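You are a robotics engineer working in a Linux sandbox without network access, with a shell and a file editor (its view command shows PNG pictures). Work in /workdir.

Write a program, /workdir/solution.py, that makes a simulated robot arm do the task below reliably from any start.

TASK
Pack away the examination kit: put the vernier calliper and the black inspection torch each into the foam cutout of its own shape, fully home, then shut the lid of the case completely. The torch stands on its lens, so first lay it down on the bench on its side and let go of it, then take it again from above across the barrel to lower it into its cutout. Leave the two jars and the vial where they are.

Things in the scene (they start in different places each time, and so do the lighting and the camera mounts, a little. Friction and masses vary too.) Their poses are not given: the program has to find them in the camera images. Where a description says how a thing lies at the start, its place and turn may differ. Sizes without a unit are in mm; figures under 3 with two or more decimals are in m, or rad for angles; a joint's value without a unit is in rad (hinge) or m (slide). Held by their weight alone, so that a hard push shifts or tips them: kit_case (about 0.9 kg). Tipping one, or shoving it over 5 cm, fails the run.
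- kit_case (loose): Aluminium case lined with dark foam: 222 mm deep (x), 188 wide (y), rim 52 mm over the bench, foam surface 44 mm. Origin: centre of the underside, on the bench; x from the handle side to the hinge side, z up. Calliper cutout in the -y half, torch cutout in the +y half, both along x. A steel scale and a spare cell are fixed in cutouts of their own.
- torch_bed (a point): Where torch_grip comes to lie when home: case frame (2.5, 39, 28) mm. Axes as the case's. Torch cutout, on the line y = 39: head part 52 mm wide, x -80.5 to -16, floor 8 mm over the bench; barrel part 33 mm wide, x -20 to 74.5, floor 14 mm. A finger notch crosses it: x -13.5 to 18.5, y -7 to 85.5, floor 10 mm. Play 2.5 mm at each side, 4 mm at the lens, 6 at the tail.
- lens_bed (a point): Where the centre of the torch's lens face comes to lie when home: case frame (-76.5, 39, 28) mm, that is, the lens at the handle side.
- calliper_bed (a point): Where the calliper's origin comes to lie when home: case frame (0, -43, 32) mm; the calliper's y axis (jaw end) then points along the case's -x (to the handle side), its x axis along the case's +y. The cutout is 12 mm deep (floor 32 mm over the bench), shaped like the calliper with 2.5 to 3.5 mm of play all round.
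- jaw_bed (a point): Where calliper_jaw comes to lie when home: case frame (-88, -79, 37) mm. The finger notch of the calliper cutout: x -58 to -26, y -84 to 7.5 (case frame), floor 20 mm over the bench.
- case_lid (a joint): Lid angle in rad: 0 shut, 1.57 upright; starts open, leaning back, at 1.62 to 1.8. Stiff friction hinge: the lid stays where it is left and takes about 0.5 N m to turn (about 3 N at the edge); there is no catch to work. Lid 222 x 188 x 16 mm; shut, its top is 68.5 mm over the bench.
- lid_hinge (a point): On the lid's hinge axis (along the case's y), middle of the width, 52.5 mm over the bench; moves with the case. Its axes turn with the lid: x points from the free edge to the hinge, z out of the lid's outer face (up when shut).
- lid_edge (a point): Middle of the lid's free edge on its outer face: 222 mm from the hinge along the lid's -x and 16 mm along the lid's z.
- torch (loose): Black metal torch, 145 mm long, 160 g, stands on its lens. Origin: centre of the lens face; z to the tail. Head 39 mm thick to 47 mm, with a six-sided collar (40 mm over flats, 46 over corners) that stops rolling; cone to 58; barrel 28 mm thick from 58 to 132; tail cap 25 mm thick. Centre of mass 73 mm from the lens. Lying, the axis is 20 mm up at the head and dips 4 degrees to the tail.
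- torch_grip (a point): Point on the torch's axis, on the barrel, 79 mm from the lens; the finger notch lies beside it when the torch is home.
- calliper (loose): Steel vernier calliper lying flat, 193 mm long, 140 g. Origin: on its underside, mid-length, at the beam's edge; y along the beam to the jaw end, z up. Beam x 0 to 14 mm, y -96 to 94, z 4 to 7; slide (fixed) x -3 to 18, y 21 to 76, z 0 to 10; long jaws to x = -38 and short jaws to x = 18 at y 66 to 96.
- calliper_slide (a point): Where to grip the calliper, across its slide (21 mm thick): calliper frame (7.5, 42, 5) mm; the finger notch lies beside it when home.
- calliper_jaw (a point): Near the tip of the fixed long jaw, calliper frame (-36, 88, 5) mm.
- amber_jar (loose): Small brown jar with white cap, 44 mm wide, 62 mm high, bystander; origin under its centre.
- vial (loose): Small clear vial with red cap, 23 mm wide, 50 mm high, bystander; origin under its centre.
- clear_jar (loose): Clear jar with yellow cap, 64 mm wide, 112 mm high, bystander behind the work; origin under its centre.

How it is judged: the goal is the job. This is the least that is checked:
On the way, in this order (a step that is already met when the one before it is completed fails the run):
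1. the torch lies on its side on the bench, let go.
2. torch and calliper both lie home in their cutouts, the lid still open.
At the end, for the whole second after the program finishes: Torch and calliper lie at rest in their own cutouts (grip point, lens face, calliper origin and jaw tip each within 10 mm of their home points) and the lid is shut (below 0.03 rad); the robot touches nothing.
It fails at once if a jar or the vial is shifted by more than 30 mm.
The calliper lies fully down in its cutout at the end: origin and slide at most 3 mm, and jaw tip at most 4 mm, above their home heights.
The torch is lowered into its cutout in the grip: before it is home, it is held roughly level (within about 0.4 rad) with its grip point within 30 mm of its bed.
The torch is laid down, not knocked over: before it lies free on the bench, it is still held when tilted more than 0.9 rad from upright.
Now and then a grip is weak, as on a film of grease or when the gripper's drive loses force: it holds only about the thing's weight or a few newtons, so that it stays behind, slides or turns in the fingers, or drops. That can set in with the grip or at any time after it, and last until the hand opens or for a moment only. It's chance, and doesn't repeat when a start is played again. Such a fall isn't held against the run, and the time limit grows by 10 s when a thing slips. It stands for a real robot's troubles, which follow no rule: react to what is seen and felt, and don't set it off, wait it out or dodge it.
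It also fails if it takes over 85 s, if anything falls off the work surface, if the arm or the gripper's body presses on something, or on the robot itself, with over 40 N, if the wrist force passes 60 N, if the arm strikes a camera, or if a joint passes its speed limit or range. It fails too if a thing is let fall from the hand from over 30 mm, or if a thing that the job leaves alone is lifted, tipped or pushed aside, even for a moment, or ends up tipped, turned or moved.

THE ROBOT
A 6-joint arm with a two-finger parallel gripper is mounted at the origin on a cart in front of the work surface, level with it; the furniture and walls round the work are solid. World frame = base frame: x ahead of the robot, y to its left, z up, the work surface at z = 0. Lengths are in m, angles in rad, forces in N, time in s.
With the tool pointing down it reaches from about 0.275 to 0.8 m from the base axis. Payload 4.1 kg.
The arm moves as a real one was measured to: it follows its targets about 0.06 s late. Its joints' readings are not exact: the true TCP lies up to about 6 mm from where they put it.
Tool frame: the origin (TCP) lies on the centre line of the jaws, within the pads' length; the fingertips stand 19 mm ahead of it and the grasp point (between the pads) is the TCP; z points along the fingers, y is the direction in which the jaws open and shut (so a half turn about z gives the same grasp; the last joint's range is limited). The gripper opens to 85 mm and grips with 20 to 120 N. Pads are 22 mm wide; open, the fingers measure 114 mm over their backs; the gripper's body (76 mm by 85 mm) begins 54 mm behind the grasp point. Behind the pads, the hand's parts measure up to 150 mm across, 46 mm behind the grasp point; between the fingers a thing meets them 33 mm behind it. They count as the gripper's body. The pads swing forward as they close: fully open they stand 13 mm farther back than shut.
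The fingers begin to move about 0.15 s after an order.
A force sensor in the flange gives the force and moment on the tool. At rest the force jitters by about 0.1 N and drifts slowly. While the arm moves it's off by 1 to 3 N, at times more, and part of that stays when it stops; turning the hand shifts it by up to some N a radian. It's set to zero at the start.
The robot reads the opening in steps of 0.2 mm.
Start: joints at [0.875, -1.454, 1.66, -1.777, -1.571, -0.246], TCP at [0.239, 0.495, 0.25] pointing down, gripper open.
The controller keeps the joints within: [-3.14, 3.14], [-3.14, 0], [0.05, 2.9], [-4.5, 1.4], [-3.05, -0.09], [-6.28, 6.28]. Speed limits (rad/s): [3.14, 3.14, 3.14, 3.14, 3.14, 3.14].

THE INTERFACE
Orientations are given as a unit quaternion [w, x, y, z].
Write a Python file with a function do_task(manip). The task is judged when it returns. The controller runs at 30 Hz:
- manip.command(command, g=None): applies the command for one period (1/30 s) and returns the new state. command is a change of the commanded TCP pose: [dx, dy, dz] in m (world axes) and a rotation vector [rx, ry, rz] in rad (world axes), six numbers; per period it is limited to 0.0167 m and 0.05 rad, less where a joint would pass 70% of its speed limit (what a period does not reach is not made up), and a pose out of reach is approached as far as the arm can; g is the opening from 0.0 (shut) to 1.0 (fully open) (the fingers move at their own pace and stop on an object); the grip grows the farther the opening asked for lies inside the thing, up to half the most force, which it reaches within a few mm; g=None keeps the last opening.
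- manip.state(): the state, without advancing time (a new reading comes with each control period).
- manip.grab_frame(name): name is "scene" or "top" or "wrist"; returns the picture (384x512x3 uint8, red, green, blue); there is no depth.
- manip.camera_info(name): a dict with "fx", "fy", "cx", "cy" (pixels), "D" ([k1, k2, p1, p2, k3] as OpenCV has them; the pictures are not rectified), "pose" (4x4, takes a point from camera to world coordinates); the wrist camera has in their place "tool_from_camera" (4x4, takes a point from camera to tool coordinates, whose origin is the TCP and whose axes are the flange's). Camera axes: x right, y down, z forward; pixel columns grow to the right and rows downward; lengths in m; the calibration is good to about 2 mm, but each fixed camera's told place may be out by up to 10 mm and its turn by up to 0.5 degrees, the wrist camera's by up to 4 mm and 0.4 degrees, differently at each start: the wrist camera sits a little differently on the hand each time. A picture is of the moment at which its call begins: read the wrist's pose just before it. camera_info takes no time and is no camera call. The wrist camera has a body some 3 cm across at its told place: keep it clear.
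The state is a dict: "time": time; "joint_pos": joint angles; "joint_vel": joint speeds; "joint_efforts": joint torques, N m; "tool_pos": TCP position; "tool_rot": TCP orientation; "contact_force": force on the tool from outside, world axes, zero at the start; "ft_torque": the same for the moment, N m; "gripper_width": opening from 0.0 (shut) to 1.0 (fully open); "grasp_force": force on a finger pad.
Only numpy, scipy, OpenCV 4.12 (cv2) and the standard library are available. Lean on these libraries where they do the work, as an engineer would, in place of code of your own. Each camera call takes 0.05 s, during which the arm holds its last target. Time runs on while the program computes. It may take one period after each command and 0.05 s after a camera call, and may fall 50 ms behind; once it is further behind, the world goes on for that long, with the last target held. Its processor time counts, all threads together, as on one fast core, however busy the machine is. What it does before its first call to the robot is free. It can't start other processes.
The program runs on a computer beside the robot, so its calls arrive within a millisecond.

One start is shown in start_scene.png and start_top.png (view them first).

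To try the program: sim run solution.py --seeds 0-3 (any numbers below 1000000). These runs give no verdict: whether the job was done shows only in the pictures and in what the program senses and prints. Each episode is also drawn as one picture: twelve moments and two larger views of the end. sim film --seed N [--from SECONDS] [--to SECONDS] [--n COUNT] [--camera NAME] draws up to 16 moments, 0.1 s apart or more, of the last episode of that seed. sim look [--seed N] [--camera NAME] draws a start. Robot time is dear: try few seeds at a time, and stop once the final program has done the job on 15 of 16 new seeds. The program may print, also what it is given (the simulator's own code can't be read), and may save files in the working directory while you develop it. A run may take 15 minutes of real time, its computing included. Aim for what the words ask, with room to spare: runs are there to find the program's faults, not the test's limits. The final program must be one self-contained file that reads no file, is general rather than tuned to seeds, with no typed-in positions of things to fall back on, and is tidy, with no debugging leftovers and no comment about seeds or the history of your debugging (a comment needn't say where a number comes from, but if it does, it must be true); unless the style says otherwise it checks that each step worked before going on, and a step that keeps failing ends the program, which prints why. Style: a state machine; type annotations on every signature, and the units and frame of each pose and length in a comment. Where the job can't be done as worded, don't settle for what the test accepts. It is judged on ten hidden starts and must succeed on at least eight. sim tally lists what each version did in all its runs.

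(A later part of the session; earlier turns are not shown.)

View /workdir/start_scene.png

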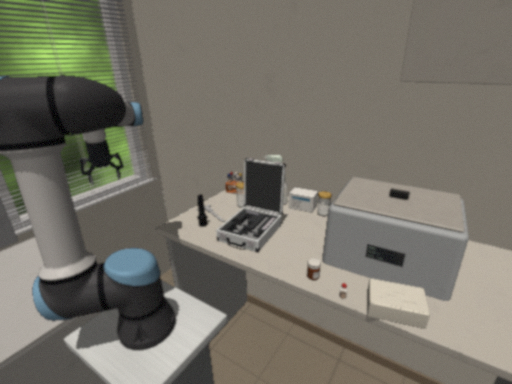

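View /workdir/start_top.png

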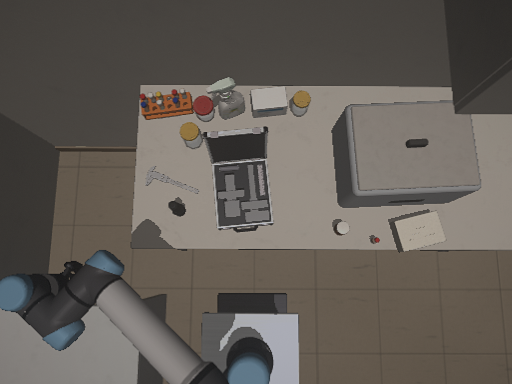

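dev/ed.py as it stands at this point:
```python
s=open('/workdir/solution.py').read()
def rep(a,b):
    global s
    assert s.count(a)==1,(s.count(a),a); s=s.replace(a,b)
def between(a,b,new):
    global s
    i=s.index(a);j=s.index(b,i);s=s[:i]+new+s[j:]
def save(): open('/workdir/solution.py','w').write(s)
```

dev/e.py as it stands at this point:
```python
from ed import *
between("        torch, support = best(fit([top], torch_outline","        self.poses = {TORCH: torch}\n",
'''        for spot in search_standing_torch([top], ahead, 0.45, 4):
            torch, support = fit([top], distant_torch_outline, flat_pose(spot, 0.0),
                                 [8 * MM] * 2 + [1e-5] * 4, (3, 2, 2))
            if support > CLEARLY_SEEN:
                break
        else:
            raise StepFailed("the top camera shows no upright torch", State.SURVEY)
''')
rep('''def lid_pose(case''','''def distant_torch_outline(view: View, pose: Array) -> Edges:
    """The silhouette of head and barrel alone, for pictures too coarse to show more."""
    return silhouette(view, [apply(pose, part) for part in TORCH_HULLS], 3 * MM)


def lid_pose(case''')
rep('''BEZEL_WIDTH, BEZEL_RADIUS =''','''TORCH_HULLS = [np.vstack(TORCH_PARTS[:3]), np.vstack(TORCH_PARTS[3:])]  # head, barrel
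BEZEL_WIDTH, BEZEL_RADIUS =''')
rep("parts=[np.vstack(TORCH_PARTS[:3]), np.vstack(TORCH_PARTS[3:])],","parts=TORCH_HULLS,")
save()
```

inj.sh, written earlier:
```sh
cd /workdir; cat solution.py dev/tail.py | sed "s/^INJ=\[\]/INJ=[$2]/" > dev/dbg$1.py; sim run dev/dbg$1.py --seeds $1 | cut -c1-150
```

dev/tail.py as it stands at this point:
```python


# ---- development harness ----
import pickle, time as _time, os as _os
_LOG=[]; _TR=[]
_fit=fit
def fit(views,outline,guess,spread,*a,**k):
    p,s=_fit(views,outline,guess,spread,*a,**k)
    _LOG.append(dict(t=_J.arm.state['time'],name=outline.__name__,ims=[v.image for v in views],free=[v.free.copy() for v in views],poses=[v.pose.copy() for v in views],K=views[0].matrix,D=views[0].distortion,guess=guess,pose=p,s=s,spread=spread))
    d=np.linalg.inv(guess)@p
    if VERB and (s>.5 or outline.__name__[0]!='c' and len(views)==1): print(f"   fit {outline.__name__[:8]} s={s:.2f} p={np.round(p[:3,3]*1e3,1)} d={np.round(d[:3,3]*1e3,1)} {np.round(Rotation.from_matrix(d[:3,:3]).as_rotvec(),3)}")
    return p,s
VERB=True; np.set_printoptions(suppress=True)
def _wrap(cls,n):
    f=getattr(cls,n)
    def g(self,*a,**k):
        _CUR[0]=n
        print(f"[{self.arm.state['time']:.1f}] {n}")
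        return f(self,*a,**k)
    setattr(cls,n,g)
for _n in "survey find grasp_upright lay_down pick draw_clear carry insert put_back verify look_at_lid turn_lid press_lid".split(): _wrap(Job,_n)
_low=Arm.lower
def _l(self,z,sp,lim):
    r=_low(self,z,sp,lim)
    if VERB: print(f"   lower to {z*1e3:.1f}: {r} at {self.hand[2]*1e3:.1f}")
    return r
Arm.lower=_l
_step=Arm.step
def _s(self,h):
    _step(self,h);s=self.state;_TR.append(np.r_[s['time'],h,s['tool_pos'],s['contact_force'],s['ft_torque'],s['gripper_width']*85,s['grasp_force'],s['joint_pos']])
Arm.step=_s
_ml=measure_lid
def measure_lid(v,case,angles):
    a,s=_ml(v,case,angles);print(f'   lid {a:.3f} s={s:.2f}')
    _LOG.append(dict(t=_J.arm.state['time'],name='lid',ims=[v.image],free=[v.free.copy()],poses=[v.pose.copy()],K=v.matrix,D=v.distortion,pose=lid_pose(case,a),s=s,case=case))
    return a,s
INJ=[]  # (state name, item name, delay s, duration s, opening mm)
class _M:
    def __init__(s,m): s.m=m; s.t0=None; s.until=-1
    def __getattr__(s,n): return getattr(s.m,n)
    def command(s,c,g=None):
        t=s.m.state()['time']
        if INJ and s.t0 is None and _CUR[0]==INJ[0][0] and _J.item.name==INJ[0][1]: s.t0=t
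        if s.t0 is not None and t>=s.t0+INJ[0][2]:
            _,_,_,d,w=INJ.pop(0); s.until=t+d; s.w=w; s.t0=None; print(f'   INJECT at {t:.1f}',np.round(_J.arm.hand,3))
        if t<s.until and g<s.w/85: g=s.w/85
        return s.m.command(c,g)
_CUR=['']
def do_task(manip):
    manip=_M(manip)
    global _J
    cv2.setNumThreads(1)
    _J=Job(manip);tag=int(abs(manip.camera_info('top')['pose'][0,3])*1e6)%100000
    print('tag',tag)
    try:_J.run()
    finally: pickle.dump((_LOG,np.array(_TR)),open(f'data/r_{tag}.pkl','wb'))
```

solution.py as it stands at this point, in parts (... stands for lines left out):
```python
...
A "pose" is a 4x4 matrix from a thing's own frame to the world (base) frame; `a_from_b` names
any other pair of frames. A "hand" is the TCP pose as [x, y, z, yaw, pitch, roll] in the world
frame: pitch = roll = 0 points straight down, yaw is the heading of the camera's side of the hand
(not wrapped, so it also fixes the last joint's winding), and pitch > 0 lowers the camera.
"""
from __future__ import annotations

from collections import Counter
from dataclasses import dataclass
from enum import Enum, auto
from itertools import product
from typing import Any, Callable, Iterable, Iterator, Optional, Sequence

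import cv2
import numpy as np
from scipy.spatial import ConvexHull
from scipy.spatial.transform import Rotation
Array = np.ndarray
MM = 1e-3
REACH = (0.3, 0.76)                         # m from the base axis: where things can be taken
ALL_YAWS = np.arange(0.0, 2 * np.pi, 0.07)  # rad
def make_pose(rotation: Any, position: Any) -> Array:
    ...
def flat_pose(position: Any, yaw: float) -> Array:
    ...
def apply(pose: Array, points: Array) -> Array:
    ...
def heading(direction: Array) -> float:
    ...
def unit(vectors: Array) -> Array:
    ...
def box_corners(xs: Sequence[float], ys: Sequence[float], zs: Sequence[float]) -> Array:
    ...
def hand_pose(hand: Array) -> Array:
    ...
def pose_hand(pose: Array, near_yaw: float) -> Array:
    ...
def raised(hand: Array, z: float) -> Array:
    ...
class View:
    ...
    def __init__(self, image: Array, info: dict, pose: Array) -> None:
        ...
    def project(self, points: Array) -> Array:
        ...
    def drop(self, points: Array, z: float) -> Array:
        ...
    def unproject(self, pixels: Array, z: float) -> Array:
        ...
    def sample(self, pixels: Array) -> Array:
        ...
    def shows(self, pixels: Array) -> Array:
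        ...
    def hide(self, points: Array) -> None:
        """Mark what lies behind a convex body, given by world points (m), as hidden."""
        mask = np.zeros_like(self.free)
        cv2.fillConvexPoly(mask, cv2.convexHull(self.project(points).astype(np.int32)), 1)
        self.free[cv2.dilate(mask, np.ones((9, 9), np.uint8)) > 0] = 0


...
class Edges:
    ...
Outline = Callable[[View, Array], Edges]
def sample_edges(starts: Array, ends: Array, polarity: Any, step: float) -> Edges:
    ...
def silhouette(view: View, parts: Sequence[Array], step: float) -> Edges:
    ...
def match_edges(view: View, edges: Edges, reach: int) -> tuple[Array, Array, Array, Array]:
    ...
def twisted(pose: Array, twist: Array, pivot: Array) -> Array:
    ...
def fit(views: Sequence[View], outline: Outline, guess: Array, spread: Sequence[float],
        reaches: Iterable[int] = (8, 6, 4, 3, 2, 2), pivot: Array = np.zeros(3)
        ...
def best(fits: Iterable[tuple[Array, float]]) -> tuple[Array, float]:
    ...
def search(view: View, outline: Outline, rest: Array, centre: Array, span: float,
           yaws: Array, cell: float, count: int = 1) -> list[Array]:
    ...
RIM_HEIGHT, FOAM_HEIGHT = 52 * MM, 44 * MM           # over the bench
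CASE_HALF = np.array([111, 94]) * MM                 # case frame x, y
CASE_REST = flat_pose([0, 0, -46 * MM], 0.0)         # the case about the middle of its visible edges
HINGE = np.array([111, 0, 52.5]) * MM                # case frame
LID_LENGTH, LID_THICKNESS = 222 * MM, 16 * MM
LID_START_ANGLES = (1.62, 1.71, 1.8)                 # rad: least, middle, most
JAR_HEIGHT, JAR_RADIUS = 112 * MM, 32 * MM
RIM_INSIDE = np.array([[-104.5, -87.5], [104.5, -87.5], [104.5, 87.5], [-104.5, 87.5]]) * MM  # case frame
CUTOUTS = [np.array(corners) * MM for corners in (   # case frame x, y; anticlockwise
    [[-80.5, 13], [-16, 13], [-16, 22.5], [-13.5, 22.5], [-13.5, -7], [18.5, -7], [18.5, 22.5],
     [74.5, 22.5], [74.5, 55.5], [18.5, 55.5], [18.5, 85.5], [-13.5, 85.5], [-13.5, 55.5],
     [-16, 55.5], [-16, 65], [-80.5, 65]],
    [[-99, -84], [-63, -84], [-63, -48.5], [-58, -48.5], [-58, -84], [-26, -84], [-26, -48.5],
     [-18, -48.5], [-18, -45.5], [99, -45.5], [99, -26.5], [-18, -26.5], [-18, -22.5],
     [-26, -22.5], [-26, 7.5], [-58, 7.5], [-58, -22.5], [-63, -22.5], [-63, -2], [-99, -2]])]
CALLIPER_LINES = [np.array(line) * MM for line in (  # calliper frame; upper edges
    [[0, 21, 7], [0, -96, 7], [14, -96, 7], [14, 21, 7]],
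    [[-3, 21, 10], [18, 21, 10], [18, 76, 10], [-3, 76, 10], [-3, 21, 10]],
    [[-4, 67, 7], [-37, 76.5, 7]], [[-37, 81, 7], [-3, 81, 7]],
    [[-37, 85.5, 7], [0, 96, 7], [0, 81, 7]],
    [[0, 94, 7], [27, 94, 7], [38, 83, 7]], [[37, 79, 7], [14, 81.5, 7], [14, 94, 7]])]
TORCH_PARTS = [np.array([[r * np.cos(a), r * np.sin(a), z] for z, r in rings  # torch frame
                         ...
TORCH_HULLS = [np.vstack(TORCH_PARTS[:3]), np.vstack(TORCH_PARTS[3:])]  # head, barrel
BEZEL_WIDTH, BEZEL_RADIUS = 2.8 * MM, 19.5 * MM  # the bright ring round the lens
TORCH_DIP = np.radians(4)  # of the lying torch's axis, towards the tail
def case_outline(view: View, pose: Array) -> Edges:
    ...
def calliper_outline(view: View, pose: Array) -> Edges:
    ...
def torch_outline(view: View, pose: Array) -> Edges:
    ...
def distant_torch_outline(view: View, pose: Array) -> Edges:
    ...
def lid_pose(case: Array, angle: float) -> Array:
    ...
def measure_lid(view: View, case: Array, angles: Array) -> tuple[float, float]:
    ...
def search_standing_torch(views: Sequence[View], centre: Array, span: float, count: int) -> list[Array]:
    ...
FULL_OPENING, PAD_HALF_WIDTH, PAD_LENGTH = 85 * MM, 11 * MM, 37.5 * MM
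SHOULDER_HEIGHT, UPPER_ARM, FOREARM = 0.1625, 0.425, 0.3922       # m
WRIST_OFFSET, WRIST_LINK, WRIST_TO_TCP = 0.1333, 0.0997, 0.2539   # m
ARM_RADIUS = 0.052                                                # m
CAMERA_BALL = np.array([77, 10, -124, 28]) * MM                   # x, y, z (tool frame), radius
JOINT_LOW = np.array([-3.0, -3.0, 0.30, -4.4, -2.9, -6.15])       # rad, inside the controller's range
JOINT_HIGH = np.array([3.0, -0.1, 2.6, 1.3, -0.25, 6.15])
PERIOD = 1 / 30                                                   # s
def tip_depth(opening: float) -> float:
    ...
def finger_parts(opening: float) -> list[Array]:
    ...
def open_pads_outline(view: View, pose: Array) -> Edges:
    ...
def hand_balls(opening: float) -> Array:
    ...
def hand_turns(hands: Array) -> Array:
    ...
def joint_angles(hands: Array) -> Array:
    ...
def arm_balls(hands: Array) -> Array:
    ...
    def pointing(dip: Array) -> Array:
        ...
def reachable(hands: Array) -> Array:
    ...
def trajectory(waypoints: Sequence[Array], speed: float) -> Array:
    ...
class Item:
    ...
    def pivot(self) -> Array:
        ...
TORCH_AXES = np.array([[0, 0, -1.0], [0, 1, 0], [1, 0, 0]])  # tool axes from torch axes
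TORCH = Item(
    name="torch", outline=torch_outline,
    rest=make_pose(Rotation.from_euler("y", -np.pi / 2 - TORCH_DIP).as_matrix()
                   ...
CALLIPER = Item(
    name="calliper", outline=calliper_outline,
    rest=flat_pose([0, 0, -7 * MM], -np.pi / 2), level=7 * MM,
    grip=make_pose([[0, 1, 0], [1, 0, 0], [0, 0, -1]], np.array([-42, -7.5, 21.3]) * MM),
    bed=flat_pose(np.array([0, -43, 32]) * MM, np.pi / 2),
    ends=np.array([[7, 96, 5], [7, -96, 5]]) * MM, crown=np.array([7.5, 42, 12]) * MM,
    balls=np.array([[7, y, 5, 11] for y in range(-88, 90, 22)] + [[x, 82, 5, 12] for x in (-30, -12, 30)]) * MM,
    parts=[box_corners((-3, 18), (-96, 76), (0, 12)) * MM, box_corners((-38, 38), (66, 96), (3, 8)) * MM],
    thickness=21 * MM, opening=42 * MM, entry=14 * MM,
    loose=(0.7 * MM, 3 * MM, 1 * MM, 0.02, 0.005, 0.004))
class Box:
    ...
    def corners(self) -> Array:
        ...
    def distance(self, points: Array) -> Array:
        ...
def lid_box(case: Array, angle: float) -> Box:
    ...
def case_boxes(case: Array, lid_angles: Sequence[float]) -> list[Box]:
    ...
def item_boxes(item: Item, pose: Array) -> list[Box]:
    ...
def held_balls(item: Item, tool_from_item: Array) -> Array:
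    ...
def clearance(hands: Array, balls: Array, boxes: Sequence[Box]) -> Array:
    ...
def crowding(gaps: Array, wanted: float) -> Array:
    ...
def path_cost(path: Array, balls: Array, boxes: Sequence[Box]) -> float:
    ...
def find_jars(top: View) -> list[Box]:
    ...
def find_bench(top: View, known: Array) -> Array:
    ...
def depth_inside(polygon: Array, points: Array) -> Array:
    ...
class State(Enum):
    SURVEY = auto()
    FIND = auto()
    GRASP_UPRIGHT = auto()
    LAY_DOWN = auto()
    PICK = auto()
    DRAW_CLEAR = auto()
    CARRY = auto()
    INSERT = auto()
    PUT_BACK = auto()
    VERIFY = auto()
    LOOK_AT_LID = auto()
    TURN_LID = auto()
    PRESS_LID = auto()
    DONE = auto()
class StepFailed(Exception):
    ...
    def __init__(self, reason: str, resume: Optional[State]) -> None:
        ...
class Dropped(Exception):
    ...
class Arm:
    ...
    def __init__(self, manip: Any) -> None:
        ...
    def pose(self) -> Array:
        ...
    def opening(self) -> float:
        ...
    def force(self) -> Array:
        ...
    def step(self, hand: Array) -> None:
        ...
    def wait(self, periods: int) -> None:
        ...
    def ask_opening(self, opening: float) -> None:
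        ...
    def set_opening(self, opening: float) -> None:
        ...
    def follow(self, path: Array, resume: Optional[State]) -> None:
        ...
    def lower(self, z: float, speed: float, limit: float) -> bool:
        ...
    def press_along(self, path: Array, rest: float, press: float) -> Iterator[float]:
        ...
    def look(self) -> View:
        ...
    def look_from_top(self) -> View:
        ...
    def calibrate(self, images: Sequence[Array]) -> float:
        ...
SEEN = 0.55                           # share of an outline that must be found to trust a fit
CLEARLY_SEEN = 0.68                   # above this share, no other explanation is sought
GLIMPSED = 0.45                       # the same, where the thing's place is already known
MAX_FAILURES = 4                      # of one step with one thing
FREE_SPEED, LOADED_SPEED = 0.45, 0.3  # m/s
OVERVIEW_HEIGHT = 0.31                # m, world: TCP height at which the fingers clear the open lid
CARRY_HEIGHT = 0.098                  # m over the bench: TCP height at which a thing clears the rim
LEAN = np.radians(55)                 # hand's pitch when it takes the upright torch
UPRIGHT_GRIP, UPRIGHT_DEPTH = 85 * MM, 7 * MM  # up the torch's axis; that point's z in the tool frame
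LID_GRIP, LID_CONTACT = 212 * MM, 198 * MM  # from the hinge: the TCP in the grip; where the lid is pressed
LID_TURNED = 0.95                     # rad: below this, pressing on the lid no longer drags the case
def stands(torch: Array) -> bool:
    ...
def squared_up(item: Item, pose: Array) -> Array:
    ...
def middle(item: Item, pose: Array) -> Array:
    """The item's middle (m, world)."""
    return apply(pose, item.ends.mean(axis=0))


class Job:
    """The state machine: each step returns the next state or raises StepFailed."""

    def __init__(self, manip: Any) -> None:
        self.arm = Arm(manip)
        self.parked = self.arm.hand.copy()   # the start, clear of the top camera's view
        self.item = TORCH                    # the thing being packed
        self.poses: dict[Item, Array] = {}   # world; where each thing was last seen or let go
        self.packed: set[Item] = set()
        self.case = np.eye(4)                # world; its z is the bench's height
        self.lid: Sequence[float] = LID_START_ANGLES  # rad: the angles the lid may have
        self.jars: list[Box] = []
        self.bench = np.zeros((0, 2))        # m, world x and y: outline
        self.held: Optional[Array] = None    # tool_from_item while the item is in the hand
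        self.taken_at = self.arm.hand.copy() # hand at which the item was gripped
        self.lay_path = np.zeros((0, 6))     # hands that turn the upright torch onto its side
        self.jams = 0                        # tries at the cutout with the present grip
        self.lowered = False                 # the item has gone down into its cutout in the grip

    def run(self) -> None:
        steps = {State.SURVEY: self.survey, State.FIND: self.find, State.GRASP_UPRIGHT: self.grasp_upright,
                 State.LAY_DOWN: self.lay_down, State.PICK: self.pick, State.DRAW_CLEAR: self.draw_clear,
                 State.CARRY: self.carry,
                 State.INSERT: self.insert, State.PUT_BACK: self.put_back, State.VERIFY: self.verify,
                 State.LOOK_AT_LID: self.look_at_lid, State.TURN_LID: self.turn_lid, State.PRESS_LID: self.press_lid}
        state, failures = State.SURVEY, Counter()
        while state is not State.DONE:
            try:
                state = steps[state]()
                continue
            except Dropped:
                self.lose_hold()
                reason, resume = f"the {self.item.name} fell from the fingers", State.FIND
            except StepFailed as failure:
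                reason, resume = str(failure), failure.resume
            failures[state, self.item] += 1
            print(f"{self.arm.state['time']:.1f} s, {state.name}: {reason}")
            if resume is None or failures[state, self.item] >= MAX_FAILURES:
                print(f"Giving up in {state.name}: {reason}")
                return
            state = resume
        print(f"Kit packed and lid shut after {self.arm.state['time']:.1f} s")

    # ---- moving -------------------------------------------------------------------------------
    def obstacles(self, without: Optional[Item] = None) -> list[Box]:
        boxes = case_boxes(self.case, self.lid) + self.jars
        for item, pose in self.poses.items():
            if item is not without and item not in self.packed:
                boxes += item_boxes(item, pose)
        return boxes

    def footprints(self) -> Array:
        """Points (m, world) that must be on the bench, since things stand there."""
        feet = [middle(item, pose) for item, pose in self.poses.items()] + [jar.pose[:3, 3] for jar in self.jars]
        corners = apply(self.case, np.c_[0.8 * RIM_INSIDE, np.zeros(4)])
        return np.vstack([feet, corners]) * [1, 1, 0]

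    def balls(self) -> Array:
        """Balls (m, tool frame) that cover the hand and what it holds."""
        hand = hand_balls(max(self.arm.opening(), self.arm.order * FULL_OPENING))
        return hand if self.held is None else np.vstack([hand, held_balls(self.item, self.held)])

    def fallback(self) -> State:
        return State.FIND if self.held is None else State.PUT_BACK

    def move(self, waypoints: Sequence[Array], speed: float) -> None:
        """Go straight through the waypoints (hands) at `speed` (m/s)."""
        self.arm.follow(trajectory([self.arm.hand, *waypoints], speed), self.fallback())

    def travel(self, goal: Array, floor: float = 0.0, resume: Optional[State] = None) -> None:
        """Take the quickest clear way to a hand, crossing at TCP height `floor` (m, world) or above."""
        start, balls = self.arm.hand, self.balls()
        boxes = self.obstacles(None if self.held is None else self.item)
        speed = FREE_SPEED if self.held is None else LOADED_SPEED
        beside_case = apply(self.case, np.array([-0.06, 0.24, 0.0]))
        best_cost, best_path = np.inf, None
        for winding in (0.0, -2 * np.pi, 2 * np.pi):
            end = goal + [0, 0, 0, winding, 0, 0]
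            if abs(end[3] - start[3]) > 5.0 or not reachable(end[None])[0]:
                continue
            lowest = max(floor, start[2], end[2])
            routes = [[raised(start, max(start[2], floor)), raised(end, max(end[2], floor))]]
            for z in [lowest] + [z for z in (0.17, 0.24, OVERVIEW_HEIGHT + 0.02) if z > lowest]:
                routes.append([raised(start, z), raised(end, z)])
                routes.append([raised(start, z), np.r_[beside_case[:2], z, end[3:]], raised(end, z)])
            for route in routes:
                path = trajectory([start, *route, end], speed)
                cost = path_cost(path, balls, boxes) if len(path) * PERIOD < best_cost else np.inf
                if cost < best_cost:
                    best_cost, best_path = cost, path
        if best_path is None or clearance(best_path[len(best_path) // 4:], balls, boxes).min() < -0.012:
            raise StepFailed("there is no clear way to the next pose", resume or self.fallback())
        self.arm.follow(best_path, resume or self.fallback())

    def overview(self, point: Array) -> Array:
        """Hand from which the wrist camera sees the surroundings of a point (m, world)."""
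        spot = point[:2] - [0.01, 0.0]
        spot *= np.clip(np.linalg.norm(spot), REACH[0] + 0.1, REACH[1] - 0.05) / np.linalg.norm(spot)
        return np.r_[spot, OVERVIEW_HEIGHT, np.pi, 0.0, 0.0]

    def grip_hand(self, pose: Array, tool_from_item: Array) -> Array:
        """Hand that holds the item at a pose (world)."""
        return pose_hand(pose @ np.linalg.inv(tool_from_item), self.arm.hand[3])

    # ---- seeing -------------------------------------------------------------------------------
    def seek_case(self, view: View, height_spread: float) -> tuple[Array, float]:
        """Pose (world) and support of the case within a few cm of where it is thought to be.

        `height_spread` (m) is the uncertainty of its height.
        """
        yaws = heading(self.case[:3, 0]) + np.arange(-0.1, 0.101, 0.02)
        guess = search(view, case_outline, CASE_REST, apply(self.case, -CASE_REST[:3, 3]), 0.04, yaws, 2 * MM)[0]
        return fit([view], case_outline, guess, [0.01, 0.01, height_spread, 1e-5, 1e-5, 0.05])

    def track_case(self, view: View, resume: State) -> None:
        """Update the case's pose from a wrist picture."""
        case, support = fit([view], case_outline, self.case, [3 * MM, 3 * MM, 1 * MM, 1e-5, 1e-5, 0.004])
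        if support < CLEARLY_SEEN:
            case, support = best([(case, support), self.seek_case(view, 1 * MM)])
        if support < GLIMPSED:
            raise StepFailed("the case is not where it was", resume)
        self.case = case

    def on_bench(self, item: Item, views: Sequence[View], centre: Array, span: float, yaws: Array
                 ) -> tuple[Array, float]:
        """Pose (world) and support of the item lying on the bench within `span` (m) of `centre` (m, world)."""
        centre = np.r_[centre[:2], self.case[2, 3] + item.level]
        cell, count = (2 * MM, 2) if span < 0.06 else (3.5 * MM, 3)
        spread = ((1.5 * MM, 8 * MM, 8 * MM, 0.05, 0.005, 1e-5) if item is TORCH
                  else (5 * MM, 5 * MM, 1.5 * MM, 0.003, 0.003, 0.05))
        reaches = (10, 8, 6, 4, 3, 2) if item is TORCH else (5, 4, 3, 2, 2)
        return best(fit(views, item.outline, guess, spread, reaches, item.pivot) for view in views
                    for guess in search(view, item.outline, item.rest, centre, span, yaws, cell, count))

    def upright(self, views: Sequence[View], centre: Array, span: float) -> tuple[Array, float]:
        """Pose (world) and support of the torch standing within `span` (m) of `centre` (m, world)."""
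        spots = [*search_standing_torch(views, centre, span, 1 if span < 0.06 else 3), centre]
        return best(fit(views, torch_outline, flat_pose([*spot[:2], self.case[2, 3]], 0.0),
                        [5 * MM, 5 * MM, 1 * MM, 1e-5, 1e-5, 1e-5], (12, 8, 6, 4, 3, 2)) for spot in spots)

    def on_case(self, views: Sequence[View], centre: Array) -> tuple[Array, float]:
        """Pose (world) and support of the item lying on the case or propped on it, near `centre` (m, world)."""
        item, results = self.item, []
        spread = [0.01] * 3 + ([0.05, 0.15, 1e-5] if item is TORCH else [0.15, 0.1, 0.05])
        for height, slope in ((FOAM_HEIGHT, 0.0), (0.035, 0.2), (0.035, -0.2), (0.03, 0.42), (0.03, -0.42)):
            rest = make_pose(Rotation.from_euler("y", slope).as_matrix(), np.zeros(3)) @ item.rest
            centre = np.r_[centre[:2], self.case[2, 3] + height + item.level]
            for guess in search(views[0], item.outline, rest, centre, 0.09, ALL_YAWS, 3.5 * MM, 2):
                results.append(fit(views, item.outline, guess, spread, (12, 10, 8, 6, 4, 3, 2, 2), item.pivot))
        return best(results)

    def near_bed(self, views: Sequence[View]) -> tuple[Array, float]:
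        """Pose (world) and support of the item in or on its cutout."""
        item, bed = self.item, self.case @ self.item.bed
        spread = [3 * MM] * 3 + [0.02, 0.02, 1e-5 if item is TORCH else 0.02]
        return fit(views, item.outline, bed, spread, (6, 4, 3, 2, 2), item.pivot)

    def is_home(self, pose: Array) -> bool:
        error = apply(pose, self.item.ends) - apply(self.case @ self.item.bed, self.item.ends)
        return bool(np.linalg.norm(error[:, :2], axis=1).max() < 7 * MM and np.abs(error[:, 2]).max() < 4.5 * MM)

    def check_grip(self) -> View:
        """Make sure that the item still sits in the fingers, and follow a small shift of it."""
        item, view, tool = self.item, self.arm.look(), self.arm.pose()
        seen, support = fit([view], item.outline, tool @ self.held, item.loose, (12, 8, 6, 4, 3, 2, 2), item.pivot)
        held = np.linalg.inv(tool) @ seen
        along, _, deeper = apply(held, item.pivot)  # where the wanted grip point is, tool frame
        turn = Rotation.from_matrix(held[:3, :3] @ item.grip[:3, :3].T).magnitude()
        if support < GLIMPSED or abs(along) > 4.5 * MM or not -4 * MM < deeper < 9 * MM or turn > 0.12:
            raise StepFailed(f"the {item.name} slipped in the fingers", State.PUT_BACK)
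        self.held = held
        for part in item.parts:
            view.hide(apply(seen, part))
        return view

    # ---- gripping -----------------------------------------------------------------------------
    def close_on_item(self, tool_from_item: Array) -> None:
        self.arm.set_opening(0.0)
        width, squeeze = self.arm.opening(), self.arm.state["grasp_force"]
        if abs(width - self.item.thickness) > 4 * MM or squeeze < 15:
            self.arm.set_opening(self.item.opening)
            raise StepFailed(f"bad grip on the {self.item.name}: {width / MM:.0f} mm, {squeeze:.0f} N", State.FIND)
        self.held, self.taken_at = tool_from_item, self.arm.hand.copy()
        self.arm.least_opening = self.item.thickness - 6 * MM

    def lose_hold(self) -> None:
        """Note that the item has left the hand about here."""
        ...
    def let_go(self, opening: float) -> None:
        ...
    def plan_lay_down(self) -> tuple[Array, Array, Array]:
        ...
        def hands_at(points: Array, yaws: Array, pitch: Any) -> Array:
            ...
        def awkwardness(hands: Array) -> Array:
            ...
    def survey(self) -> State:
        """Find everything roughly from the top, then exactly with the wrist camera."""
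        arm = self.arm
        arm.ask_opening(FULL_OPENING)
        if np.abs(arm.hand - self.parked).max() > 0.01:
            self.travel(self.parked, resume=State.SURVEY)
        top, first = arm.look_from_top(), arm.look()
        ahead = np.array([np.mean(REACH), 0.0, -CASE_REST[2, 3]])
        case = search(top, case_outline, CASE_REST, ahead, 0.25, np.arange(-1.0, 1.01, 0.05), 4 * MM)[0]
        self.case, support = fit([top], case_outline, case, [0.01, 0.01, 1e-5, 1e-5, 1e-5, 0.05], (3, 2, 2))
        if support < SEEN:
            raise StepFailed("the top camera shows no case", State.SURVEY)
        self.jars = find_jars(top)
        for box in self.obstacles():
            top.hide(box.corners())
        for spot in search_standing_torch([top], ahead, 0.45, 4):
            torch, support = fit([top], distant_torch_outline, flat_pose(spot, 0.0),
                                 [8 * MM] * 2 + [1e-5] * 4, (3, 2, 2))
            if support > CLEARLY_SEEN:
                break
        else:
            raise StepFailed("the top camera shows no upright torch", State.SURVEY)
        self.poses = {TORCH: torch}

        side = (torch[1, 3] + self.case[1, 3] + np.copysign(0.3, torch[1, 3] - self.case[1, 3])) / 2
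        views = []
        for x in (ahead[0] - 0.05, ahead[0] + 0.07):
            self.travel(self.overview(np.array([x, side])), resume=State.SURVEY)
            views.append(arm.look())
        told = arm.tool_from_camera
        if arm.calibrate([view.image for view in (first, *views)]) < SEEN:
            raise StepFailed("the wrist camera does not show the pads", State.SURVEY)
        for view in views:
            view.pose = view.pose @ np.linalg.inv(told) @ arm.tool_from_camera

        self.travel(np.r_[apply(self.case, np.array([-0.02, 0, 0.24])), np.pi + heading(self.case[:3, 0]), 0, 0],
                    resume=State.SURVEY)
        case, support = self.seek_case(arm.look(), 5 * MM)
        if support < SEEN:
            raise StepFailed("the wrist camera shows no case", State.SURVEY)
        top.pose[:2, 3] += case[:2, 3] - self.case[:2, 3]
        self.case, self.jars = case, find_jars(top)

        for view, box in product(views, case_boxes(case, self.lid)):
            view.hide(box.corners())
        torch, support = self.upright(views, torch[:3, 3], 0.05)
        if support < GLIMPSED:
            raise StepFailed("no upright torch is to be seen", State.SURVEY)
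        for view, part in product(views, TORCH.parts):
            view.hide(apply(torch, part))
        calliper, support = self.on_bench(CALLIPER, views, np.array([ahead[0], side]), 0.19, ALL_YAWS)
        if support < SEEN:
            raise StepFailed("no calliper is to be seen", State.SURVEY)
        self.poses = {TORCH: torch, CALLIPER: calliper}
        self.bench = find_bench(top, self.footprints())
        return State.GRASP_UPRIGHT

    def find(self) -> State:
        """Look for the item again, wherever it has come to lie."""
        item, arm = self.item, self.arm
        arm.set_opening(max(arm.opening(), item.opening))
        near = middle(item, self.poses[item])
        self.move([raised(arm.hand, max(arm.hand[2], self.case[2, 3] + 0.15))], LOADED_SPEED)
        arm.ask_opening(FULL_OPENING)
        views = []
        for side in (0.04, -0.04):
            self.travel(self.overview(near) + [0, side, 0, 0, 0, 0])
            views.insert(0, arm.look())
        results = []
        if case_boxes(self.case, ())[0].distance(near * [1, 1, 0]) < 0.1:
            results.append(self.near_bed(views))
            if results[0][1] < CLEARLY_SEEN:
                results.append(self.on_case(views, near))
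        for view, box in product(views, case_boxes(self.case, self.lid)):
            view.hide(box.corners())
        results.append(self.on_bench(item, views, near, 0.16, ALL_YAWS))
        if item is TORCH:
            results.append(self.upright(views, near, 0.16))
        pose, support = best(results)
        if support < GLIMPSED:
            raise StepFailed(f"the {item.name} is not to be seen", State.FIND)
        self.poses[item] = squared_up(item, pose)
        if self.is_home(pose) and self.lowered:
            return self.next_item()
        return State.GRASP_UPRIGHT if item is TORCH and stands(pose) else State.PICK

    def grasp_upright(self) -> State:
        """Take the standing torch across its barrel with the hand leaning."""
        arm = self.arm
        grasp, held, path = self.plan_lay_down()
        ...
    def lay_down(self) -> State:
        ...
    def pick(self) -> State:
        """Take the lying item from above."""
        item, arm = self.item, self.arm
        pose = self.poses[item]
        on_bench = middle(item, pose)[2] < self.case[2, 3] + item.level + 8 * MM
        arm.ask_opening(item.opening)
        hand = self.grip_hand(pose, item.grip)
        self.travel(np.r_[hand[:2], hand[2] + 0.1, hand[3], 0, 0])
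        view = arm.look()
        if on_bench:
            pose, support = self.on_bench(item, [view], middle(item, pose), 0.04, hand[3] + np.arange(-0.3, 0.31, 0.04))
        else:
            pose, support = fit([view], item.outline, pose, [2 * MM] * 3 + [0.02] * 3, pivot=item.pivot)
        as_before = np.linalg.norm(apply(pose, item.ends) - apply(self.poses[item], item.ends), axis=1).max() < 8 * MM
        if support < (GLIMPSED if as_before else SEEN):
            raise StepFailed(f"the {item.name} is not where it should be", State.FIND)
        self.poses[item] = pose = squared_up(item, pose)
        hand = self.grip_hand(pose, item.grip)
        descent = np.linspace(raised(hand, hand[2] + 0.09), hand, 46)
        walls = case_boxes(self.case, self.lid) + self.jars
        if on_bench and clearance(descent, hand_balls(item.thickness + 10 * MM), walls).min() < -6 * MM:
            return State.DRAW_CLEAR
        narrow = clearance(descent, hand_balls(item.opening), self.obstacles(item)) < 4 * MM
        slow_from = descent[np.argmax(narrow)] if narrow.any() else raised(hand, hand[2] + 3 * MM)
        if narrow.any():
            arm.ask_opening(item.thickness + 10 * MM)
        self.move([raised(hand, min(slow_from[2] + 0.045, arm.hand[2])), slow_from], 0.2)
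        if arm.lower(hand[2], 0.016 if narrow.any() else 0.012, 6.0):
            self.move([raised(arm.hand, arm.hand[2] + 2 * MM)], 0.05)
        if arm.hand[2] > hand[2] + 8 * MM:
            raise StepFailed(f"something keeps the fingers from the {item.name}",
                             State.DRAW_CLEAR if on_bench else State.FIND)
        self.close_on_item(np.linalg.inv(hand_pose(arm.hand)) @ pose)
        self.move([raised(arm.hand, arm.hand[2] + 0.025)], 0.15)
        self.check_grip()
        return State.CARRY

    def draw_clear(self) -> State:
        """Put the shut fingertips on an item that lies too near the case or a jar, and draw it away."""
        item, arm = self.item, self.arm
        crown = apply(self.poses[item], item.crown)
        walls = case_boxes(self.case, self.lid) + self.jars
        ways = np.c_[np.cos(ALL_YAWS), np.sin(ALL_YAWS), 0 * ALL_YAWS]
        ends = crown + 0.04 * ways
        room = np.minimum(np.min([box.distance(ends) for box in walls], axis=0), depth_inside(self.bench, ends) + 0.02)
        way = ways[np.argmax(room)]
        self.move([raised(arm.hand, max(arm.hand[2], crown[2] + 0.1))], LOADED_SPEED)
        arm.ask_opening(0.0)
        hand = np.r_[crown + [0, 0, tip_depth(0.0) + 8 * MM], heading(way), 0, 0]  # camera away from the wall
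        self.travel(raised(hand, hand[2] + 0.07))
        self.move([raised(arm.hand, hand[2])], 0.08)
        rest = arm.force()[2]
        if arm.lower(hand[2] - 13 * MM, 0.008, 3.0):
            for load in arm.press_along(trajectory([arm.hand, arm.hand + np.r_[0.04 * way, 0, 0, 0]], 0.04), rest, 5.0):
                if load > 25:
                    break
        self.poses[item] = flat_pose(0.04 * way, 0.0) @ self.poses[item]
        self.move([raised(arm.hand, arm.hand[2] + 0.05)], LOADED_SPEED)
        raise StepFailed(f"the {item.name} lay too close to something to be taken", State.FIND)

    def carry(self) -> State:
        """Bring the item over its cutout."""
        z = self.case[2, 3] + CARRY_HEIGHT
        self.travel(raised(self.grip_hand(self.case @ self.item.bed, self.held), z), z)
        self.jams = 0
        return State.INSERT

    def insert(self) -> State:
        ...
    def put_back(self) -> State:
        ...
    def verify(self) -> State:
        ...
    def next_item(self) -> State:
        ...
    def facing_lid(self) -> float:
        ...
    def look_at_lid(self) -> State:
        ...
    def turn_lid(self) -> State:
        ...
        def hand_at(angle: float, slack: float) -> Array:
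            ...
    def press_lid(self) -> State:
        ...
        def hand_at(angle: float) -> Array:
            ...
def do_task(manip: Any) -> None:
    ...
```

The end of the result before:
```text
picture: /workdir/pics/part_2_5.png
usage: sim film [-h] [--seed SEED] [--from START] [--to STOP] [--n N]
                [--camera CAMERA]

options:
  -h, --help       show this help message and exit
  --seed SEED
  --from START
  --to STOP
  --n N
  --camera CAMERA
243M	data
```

```bash
cd /workdir && cat > dev/e.py <<'E'
from ed import *
rep("from collections import Counter\n","from collections import Counter\nfrom copy import copy\n")
rep('''        self.free[cv2.dilate(mask, np.ones((9, 9), np.uint8)) > 0] = 0
''','''        self.free[cv2.dilate(mask, np.ones((9, 9), np.uint8)) > 0] = 0

    def changes(self, earlier: View) -> View:
        """This view with all hidden that looks the same in an earlier picture from the same place."""
        now, then = (np.log(cv2.blur(view.image, (2, 2)).astype(np.float32) + 20) for view in (self, earlier))
        now -= np.median(now - then)
        slack = np.ones((3, 3), np.uint8)
        beyond = np.maximum(now - cv2.dilate(then, slack), cv2.erode(then, slack) - now).max(axis=2)
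        changed = cv2.morphologyEx((beyond > 0.08).astype(np.uint8), cv2.MORPH_OPEN, slack)
        view = copy(self)
        view.free = self.free & cv2.dilate(changed, np.ones((9, 9), np.uint8))
        return view
''')
between("    def on_case(self","    def near_bed(",'''    def on_case(self, views: Sequence[View], centre: Array) -> tuple[Array, float]:
        """Pose (world) and support of the item lying on the case or propped on it, near `centre` (m, world).

        The cutouts look much like their things, so only what has changed since the survey counts;
        the first view must be taken from the survey's place over the case.
        """
        item, changes, results = self.item, views[0].changes(self.empty_case), []
        spread = [0.01] * 3 + ([0.05, 0.15, 1e-5] if item is TORCH else [0.15, 0.1, 0.05])
        for height, slope in ((RIM_HEIGHT - 3 * MM, 0.0), (0.04, 0.25), (0.04, -0.25), (0.03, 0.45), (0.03, -0.45)):
            rest = make_pose(Rotation.from_euler("y", slope).as_matrix(), np.zeros(3)) @ item.rest
            centre = np.r_[centre[:2], self.case[2, 3] + height + item.level]
            for guess in search(changes, item.outline, rest, centre, 0.1, ALL_YAWS, 3.5 * MM, 2):
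                pose, support = fit(views, item.outline, guess, spread, (12, 10, 8, 6, 4, 3, 2, 2), item.pivot)
                pixels = changes.project(item.outline(changes, pose).points)
                new = changes.shows(pixels).sum() / max(views[0].shows(pixels).sum(), 1)
                results.append((pose, support * min(new / 0.8, 1.0)))
        return best(results)

''')
between("    def find(self)","        if support < GLIMPSED:\n            raise StepFailed(f\"the {item.name} is not to be seen",'''    def find(self) -> State:
        """Look for the item again, wherever it has come to lie."""
        item, arm = self.item, self.arm
        arm.set_opening(max(arm.opening(), item.opening))
        near, body = middle(item, self.poses[item]), case_boxes(self.case, ())[0]
        by_case = body.distance(near * [1, 1, 0]) < 0.1
        self.move([raised(arm.hand, max(arm.hand[2], self.case[2, 3] + 0.15))], LOADED_SPEED)
        arm.ask_opening(FULL_OPENING)
        first = self.over_case if by_case else self.overview(near - [0, 0.04, 0])
        views = []
        for hand in (first, self.overview(np.array([near[0], max(near[1], first[1] + 0.08)]))):
            self.travel(hand)
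            views.append(arm.look())

        beside = [copy(view) for view in views]
        for view, box in product(beside, case_boxes(self.case, self.lid)):
            view.hide(box.corners())
        results = [self.on_bench(item, beside, near, 0.16, ALL_YAWS)]
        if item is TORCH:
            results.append(self.upright(beside, near, 0.16))
        results = [(pose, support * (body.distance(apply(pose, item.balls[:, :3])).min() > 0))
                   for pose, support in results]
        if by_case and best(results)[1] < CLEARLY_SEEN:
            results.append(self.near_bed(views))
            if results[-1][1] < CLEARLY_SEEN:
                results.append(self.on_case(views, near))
        pose, support = best(results)
''')
rep("        self.free[cv2.dilate(mask, np.ones((9, 9), np.uint8)) > 0] = 0\n","        self.free = self.free & (1 - cv2.dilate(mask, np.ones((9, 9), np.uint8)))\n")
rep('''        self.travel(np.r_[apply(self.case, np.array([-0.02, 0, 0.24])), np.pi + heading(self.case[:3, 0]), 0, 0],
                    resume=State.SURVEY)
        case, support = self.seek_case(arm.look(), 5 * MM)
''','''        self.over_case = np.r_[apply(self.case, np.array([-0.02, 0, 0.24])), np.pi + heading(self.case[:3, 0]), 0, 0]
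        self.travel(self.over_case, resume=State.SURVEY)
        self.empty_case = arm.look()
        case, support = self.seek_case(self.empty_case, 5 * MM)
''')
rep('''        self.jars: list[Box] = []
''','''        self.over_case = self.parked         # hand from which the case was surveyed
        self.empty_case: Optional[View] = None  # what the wrist camera saw from there
        self.jars: list[Box] = []
''')
between("        descent = np.linspace(raised(hand, hand[2] + 0.09)","        if arm.lower(hand[2], 0.016 if",'''        if on_bench and self.finger_room(hand[None])[0] < -6 * MM:
            return State.DRAW_CLEAR
        descent = np.linspace(raised(hand, hand[2] + 0.09), hand, 46)
        narrow = clearance(descent, hand_balls(item.opening), self.obstacles(item)) < 4 * MM
        slow_from = descent[max(np.argmax(narrow) - 3, 0)] if narrow.any() else raised(hand, hand[2] + 3 * MM)
        if narrow.any():
            arm.ask_opening(item.thickness + 10 * MM)
        self.move([raised(hand, min(slow_from[2] + 0.045, arm.hand[2])), slow_from], 0.2)
''')
rep('''    # ---- gripping -----------------------------------------------------------------------------
''','''    # ---- gripping -----------------------------------------------------------------------------
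    def finger_room(self, hands: Array) -> Array:
        """For each hand, the least gap (m) to the case and jars on the way down, the fingers barely open."""
        walls, balls = case_boxes(self.case, self.lid) + self.jars, hand_balls(self.item.thickness + 10 * MM)
        return np.min([clearance(hands + [0, 0, z, 0, 0, 0], balls, walls) for z in (0.0, 0.02, 0.04, 0.07)], axis=0)

''')
between("    def draw_clear(self)","    def carry(self)",'''    def draw_clear(self) -> State:
        """Put the shut fingertips on an item that lies too near the case or a jar, and draw it away."""
        item, arm, pose = self.item, self.arm, self.poses[self.item]
        crown, grip = apply(pose, item.crown), self.grip_hand(pose, item.grip)
        shifts = np.array([[length * np.cos(yaw), length * np.sin(yaw), 0, 0, 0, 0]
                           for length in (0.02, 0.03, 0.04, 0.05, 0.06) for yaw in ALL_YAWS[::3]])
        costs = (crowding(self.finger_room(grip + shifts), 0.012) + 20 * np.linalg.norm(shifts, axis=1)
                 + crowding(depth_inside(self.bench, crown + shifts[:, :3]), 0.05))
        shift = shifts[np.argmin(costs)]
        stroke = shift * (1.5 if item is TORCH else 1.0)  # the torch rolls, and lags behind the fingertips
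        arm.ask_opening(0.0)
        hand = np.r_[crown + [0, 0, tip_depth(0.0)], heading(shift), 0, 0]  # the camera leads, away from the wall
        self.travel(raised(hand, hand[2] + 0.07))
        self.move([raised(arm.hand, hand[2] + 0.03)], 0.1)
        rest = arm.force()[2]
        if not arm.lower(hand[2] + 5 * MM, 0.02, 6.0) and arm.lower(hand[2] - 5 * MM, 0.008, 3.0):
            for load in arm.press_along(trajectory([arm.hand, arm.hand + stroke], 0.05), rest, 5.0):
                if load > 25:
                    break
            self.poses[item] = flat_pose(shift[:3], 0.0) @ pose
        self.move([raised(arm.hand, arm.hand[2] + 0.05)], LOADED_SPEED)
        raise StepFailed(f"the {item.name} lay too close to something to be taken", State.PICK)

''')
save()
E
python3 dev/e.py; sed -i 's/free=\[v.free.copy() for v in views\]/free=[v.free for v in views]/; s/free=\[v.free.copy()\]/free=[v.free]/' dev/tail.py
python3 - <<'E'
s=open('/workdir/dev/tail.py').read()
s=s.replace("INJ=[] ","""_chg=View.changes
def _c(self,e):
    v=_chg(self,e);cv2.imwrite('data/chg_%d_%d.png'%(_TAG[0],_J.arm.state['time']),np.hstack([self.image,self.image*v.free[...,None]])[...,::-1]);return v
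View.changes=_c;_TAG=[0]
INJ=[] """).replace("    print('tag',tag)","    print('tag',tag);_TAG[0]=tag")
open('/workdir/dev/tail.py','w').write(s)
E
grep -n "free" solution.py | head -30
sh dev/inj.sh 5 "('carry','calliper',1.3,0.4,27)" | tail -60
```

```text
95:        self.free = np.zeros(grey.shape, np.uint8)  # 1 where nothing hides the scene
96:        self.free[3:-3, 3:-3] = 1
122:        height, width = self.free.shape
124:        return self.free[index[..., 1], index[..., 0]] > 0
128:        mask = np.zeros_like(self.free)
130:        self.free = self.free & (1 - cv2.dilate(mask, np.ones((9, 9), np.uint8)))
140:        view.free = self.free & cv2.dilate(changed, np.ones((9, 9), np.uint8))
382:    """The lid angle (rad) at which its bright free end stands out most, and that contrast (log ratio)."""
657:    labels = cv2.connectedComponents((plain & (top.free > 0)).astype(np.uint8), connectivity=4)[1]
658:    sure = cv2.fillConvexPoly(np.zeros_like(top.free), cv2.convexHull(top.project(known).astype(np.int32)), 1)
1356:        """Measure the lid's angle from above its free edge."""
    [4.3] grasp_upright
       fit torch_ou s=0.72 p=[484.3 318.4   0.5] d=[-7.3  2.4 -0.4] [-0.  0. -0.]
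       fit torch_ou s=0.74 p=[483.4 318.9   1. ] d=[1.8 0.8 0.1] [-0.  0. -0.]
    [8.3] lay_down
       lower to 35.0: False at 35.0
       lower to 22.0: True at 30.7
    [12.4] pick
       fit torch_ou s=0.84 p=[456.7 329.5  22.6] d=[ 0.3  1.1 -1. ] [ 0.007 -0.    -0.   ]
       fit torch_ou s=0.51 p=[443.2 334.2  22.5] d=[0.1 1.2 3.8] [ 0.007 -0.     0.   ]
       lower to 24.6: False at 24.6
       fit torch_ou s=0.79 p=[456.8 329.2  47.6] d=[-0.  -0.2  0.2] [-0. -0. -0.]
    [15.5] carry
    [17.3] insert
       fit torch_ou s=0.74 p=[451.  -46.3  91.5] d=[-0.2  0.  -0. ] [ 0. -0.  0.]
       fit case_out s=0.86 p=[524.2 -91.8   0.9] d=[ 0.9 -0.7  0. ] [0.    0.    0.001]
       lower to 39.1: False at 39.1
       lower to 33.1: True at 35.4
    [21.3] verify
       fit case_out s=0.88 p=[524.1 -91.6   0.9] d=[-0.2  0.2  0.1] [ 0.    -0.    -0.001]
       fit torch_ou s=0.85 p=[451.7 -46.6  26.6] d=[ 2.3  0.1 -0.1] [-0.001 -0.002  0.   ]
    [22.1] pick
       fit calliper s=0.85 p=[446.2 178.1   0.9] d=[-0.5 -0.6 -0.1] [-0.    -0.    -0.003]
       lower to 22.2: False at 22.2
       fit calliper s=0.86 p=[446.1 178.2  25.7] d=[-0.  -0.1 -0.1] [ 0.    -0.    -0.001]
    [26.4] carry
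       INJECT at 27.8 [ 0.475 -0.016  0.099  4.043  0.     0.   ]
    28.6 s, CARRY: the calliper fell from the fingers
    [28.6] find
       fit calliper s=0.84 p=[511.1 -27.9  50.5] d=[ 0.7 -0.9  0.6] [-0.041  0.027 -0.026]
       fit calliper s=0.83 p=[511.2 -27.9  51.1] d=[-1.7 -4.4  9.2] [ 0.167  0.059 -0.088]
       fit calliper s=0.84 p=[511.  -27.9  50.7] d=[ 0.8 -0.1  9.9] [-0.273  0.041  0.04 ]
       fit calliper s=0.80 p=[511.1 -27.9  52.9] d=[ -1.3 -14.2  16.7] [ 0.324  0.076 -0.08 ]
       fit calliper s=0.65 p=[509.3 -32.9  35. ] d=[-4.4 -1.2  4.3] [-0.173  0.101  0.06 ]
    [31.0] pick
       fit calliper s=0.83 p=[511.7 -27.6  50.5] d=[-0.2 -0.6 -0.1] [-0.001 -0.     0.   ]
       lower to 69.8: False at 69.8
       fit calliper s=0.87 p=[511.6 -27.3  75.2] d=[ 0.3 -0.1 -0.2] [ 0.006 -0.    -0.001]
    [35.5] carry
    [36.4] insert
       fit calliper s=0.87 p=[ 520.5 -134.4   77.1] d=[ 0.1  0.1 -0.4] [ 0.005 -0.     0.   ]
       fit case_out s=0.77 p=[523.5 -91.1   1.1] d=[-0.6  0.4  0.2] [ 0.    -0.    -0.001]
       lower to 57.5: False at 57.5
       lower to 51.5: True at 55.0
    [38.8] verify
       fit case_out s=0.83 p=[523.3 -90.9   1. ] d=[-0.2  0.2 -0.2] [ 0.    -0.    -0.001]
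       fit calliper s=0.92 p=[ 519.3 -134.1   33.5] d=[-0.3  0.5  0.5] [-0.002 -0.001 -0.003]
    [39.5] look_at_lid
       lid 1.618 s=1.52
       fit case_out s=0.85 p=[522.9 -92.8   1. ] d=[-0.3 -1.9  0. ] [ 0. -0.  0.]
       lid 1.622 s=1.51
    [40.8] turn_lid
    [46.6] look_at_lid
       lid 0.948 s=0.87
       fit case_out s=0.83 p=[522.2 -91.9   0.8] d=[-0.8  0.8 -0.2] [ 0.    -0.     0.002]
       lid 0.952 s=0.89
    [48.2] press_lid
       lower to 84.4: True at 88.3
    Kit packed and lid shut after 54.3 s
seed 5 drawn, picture: /workdir/pics/film_22_5.png
1 run
```

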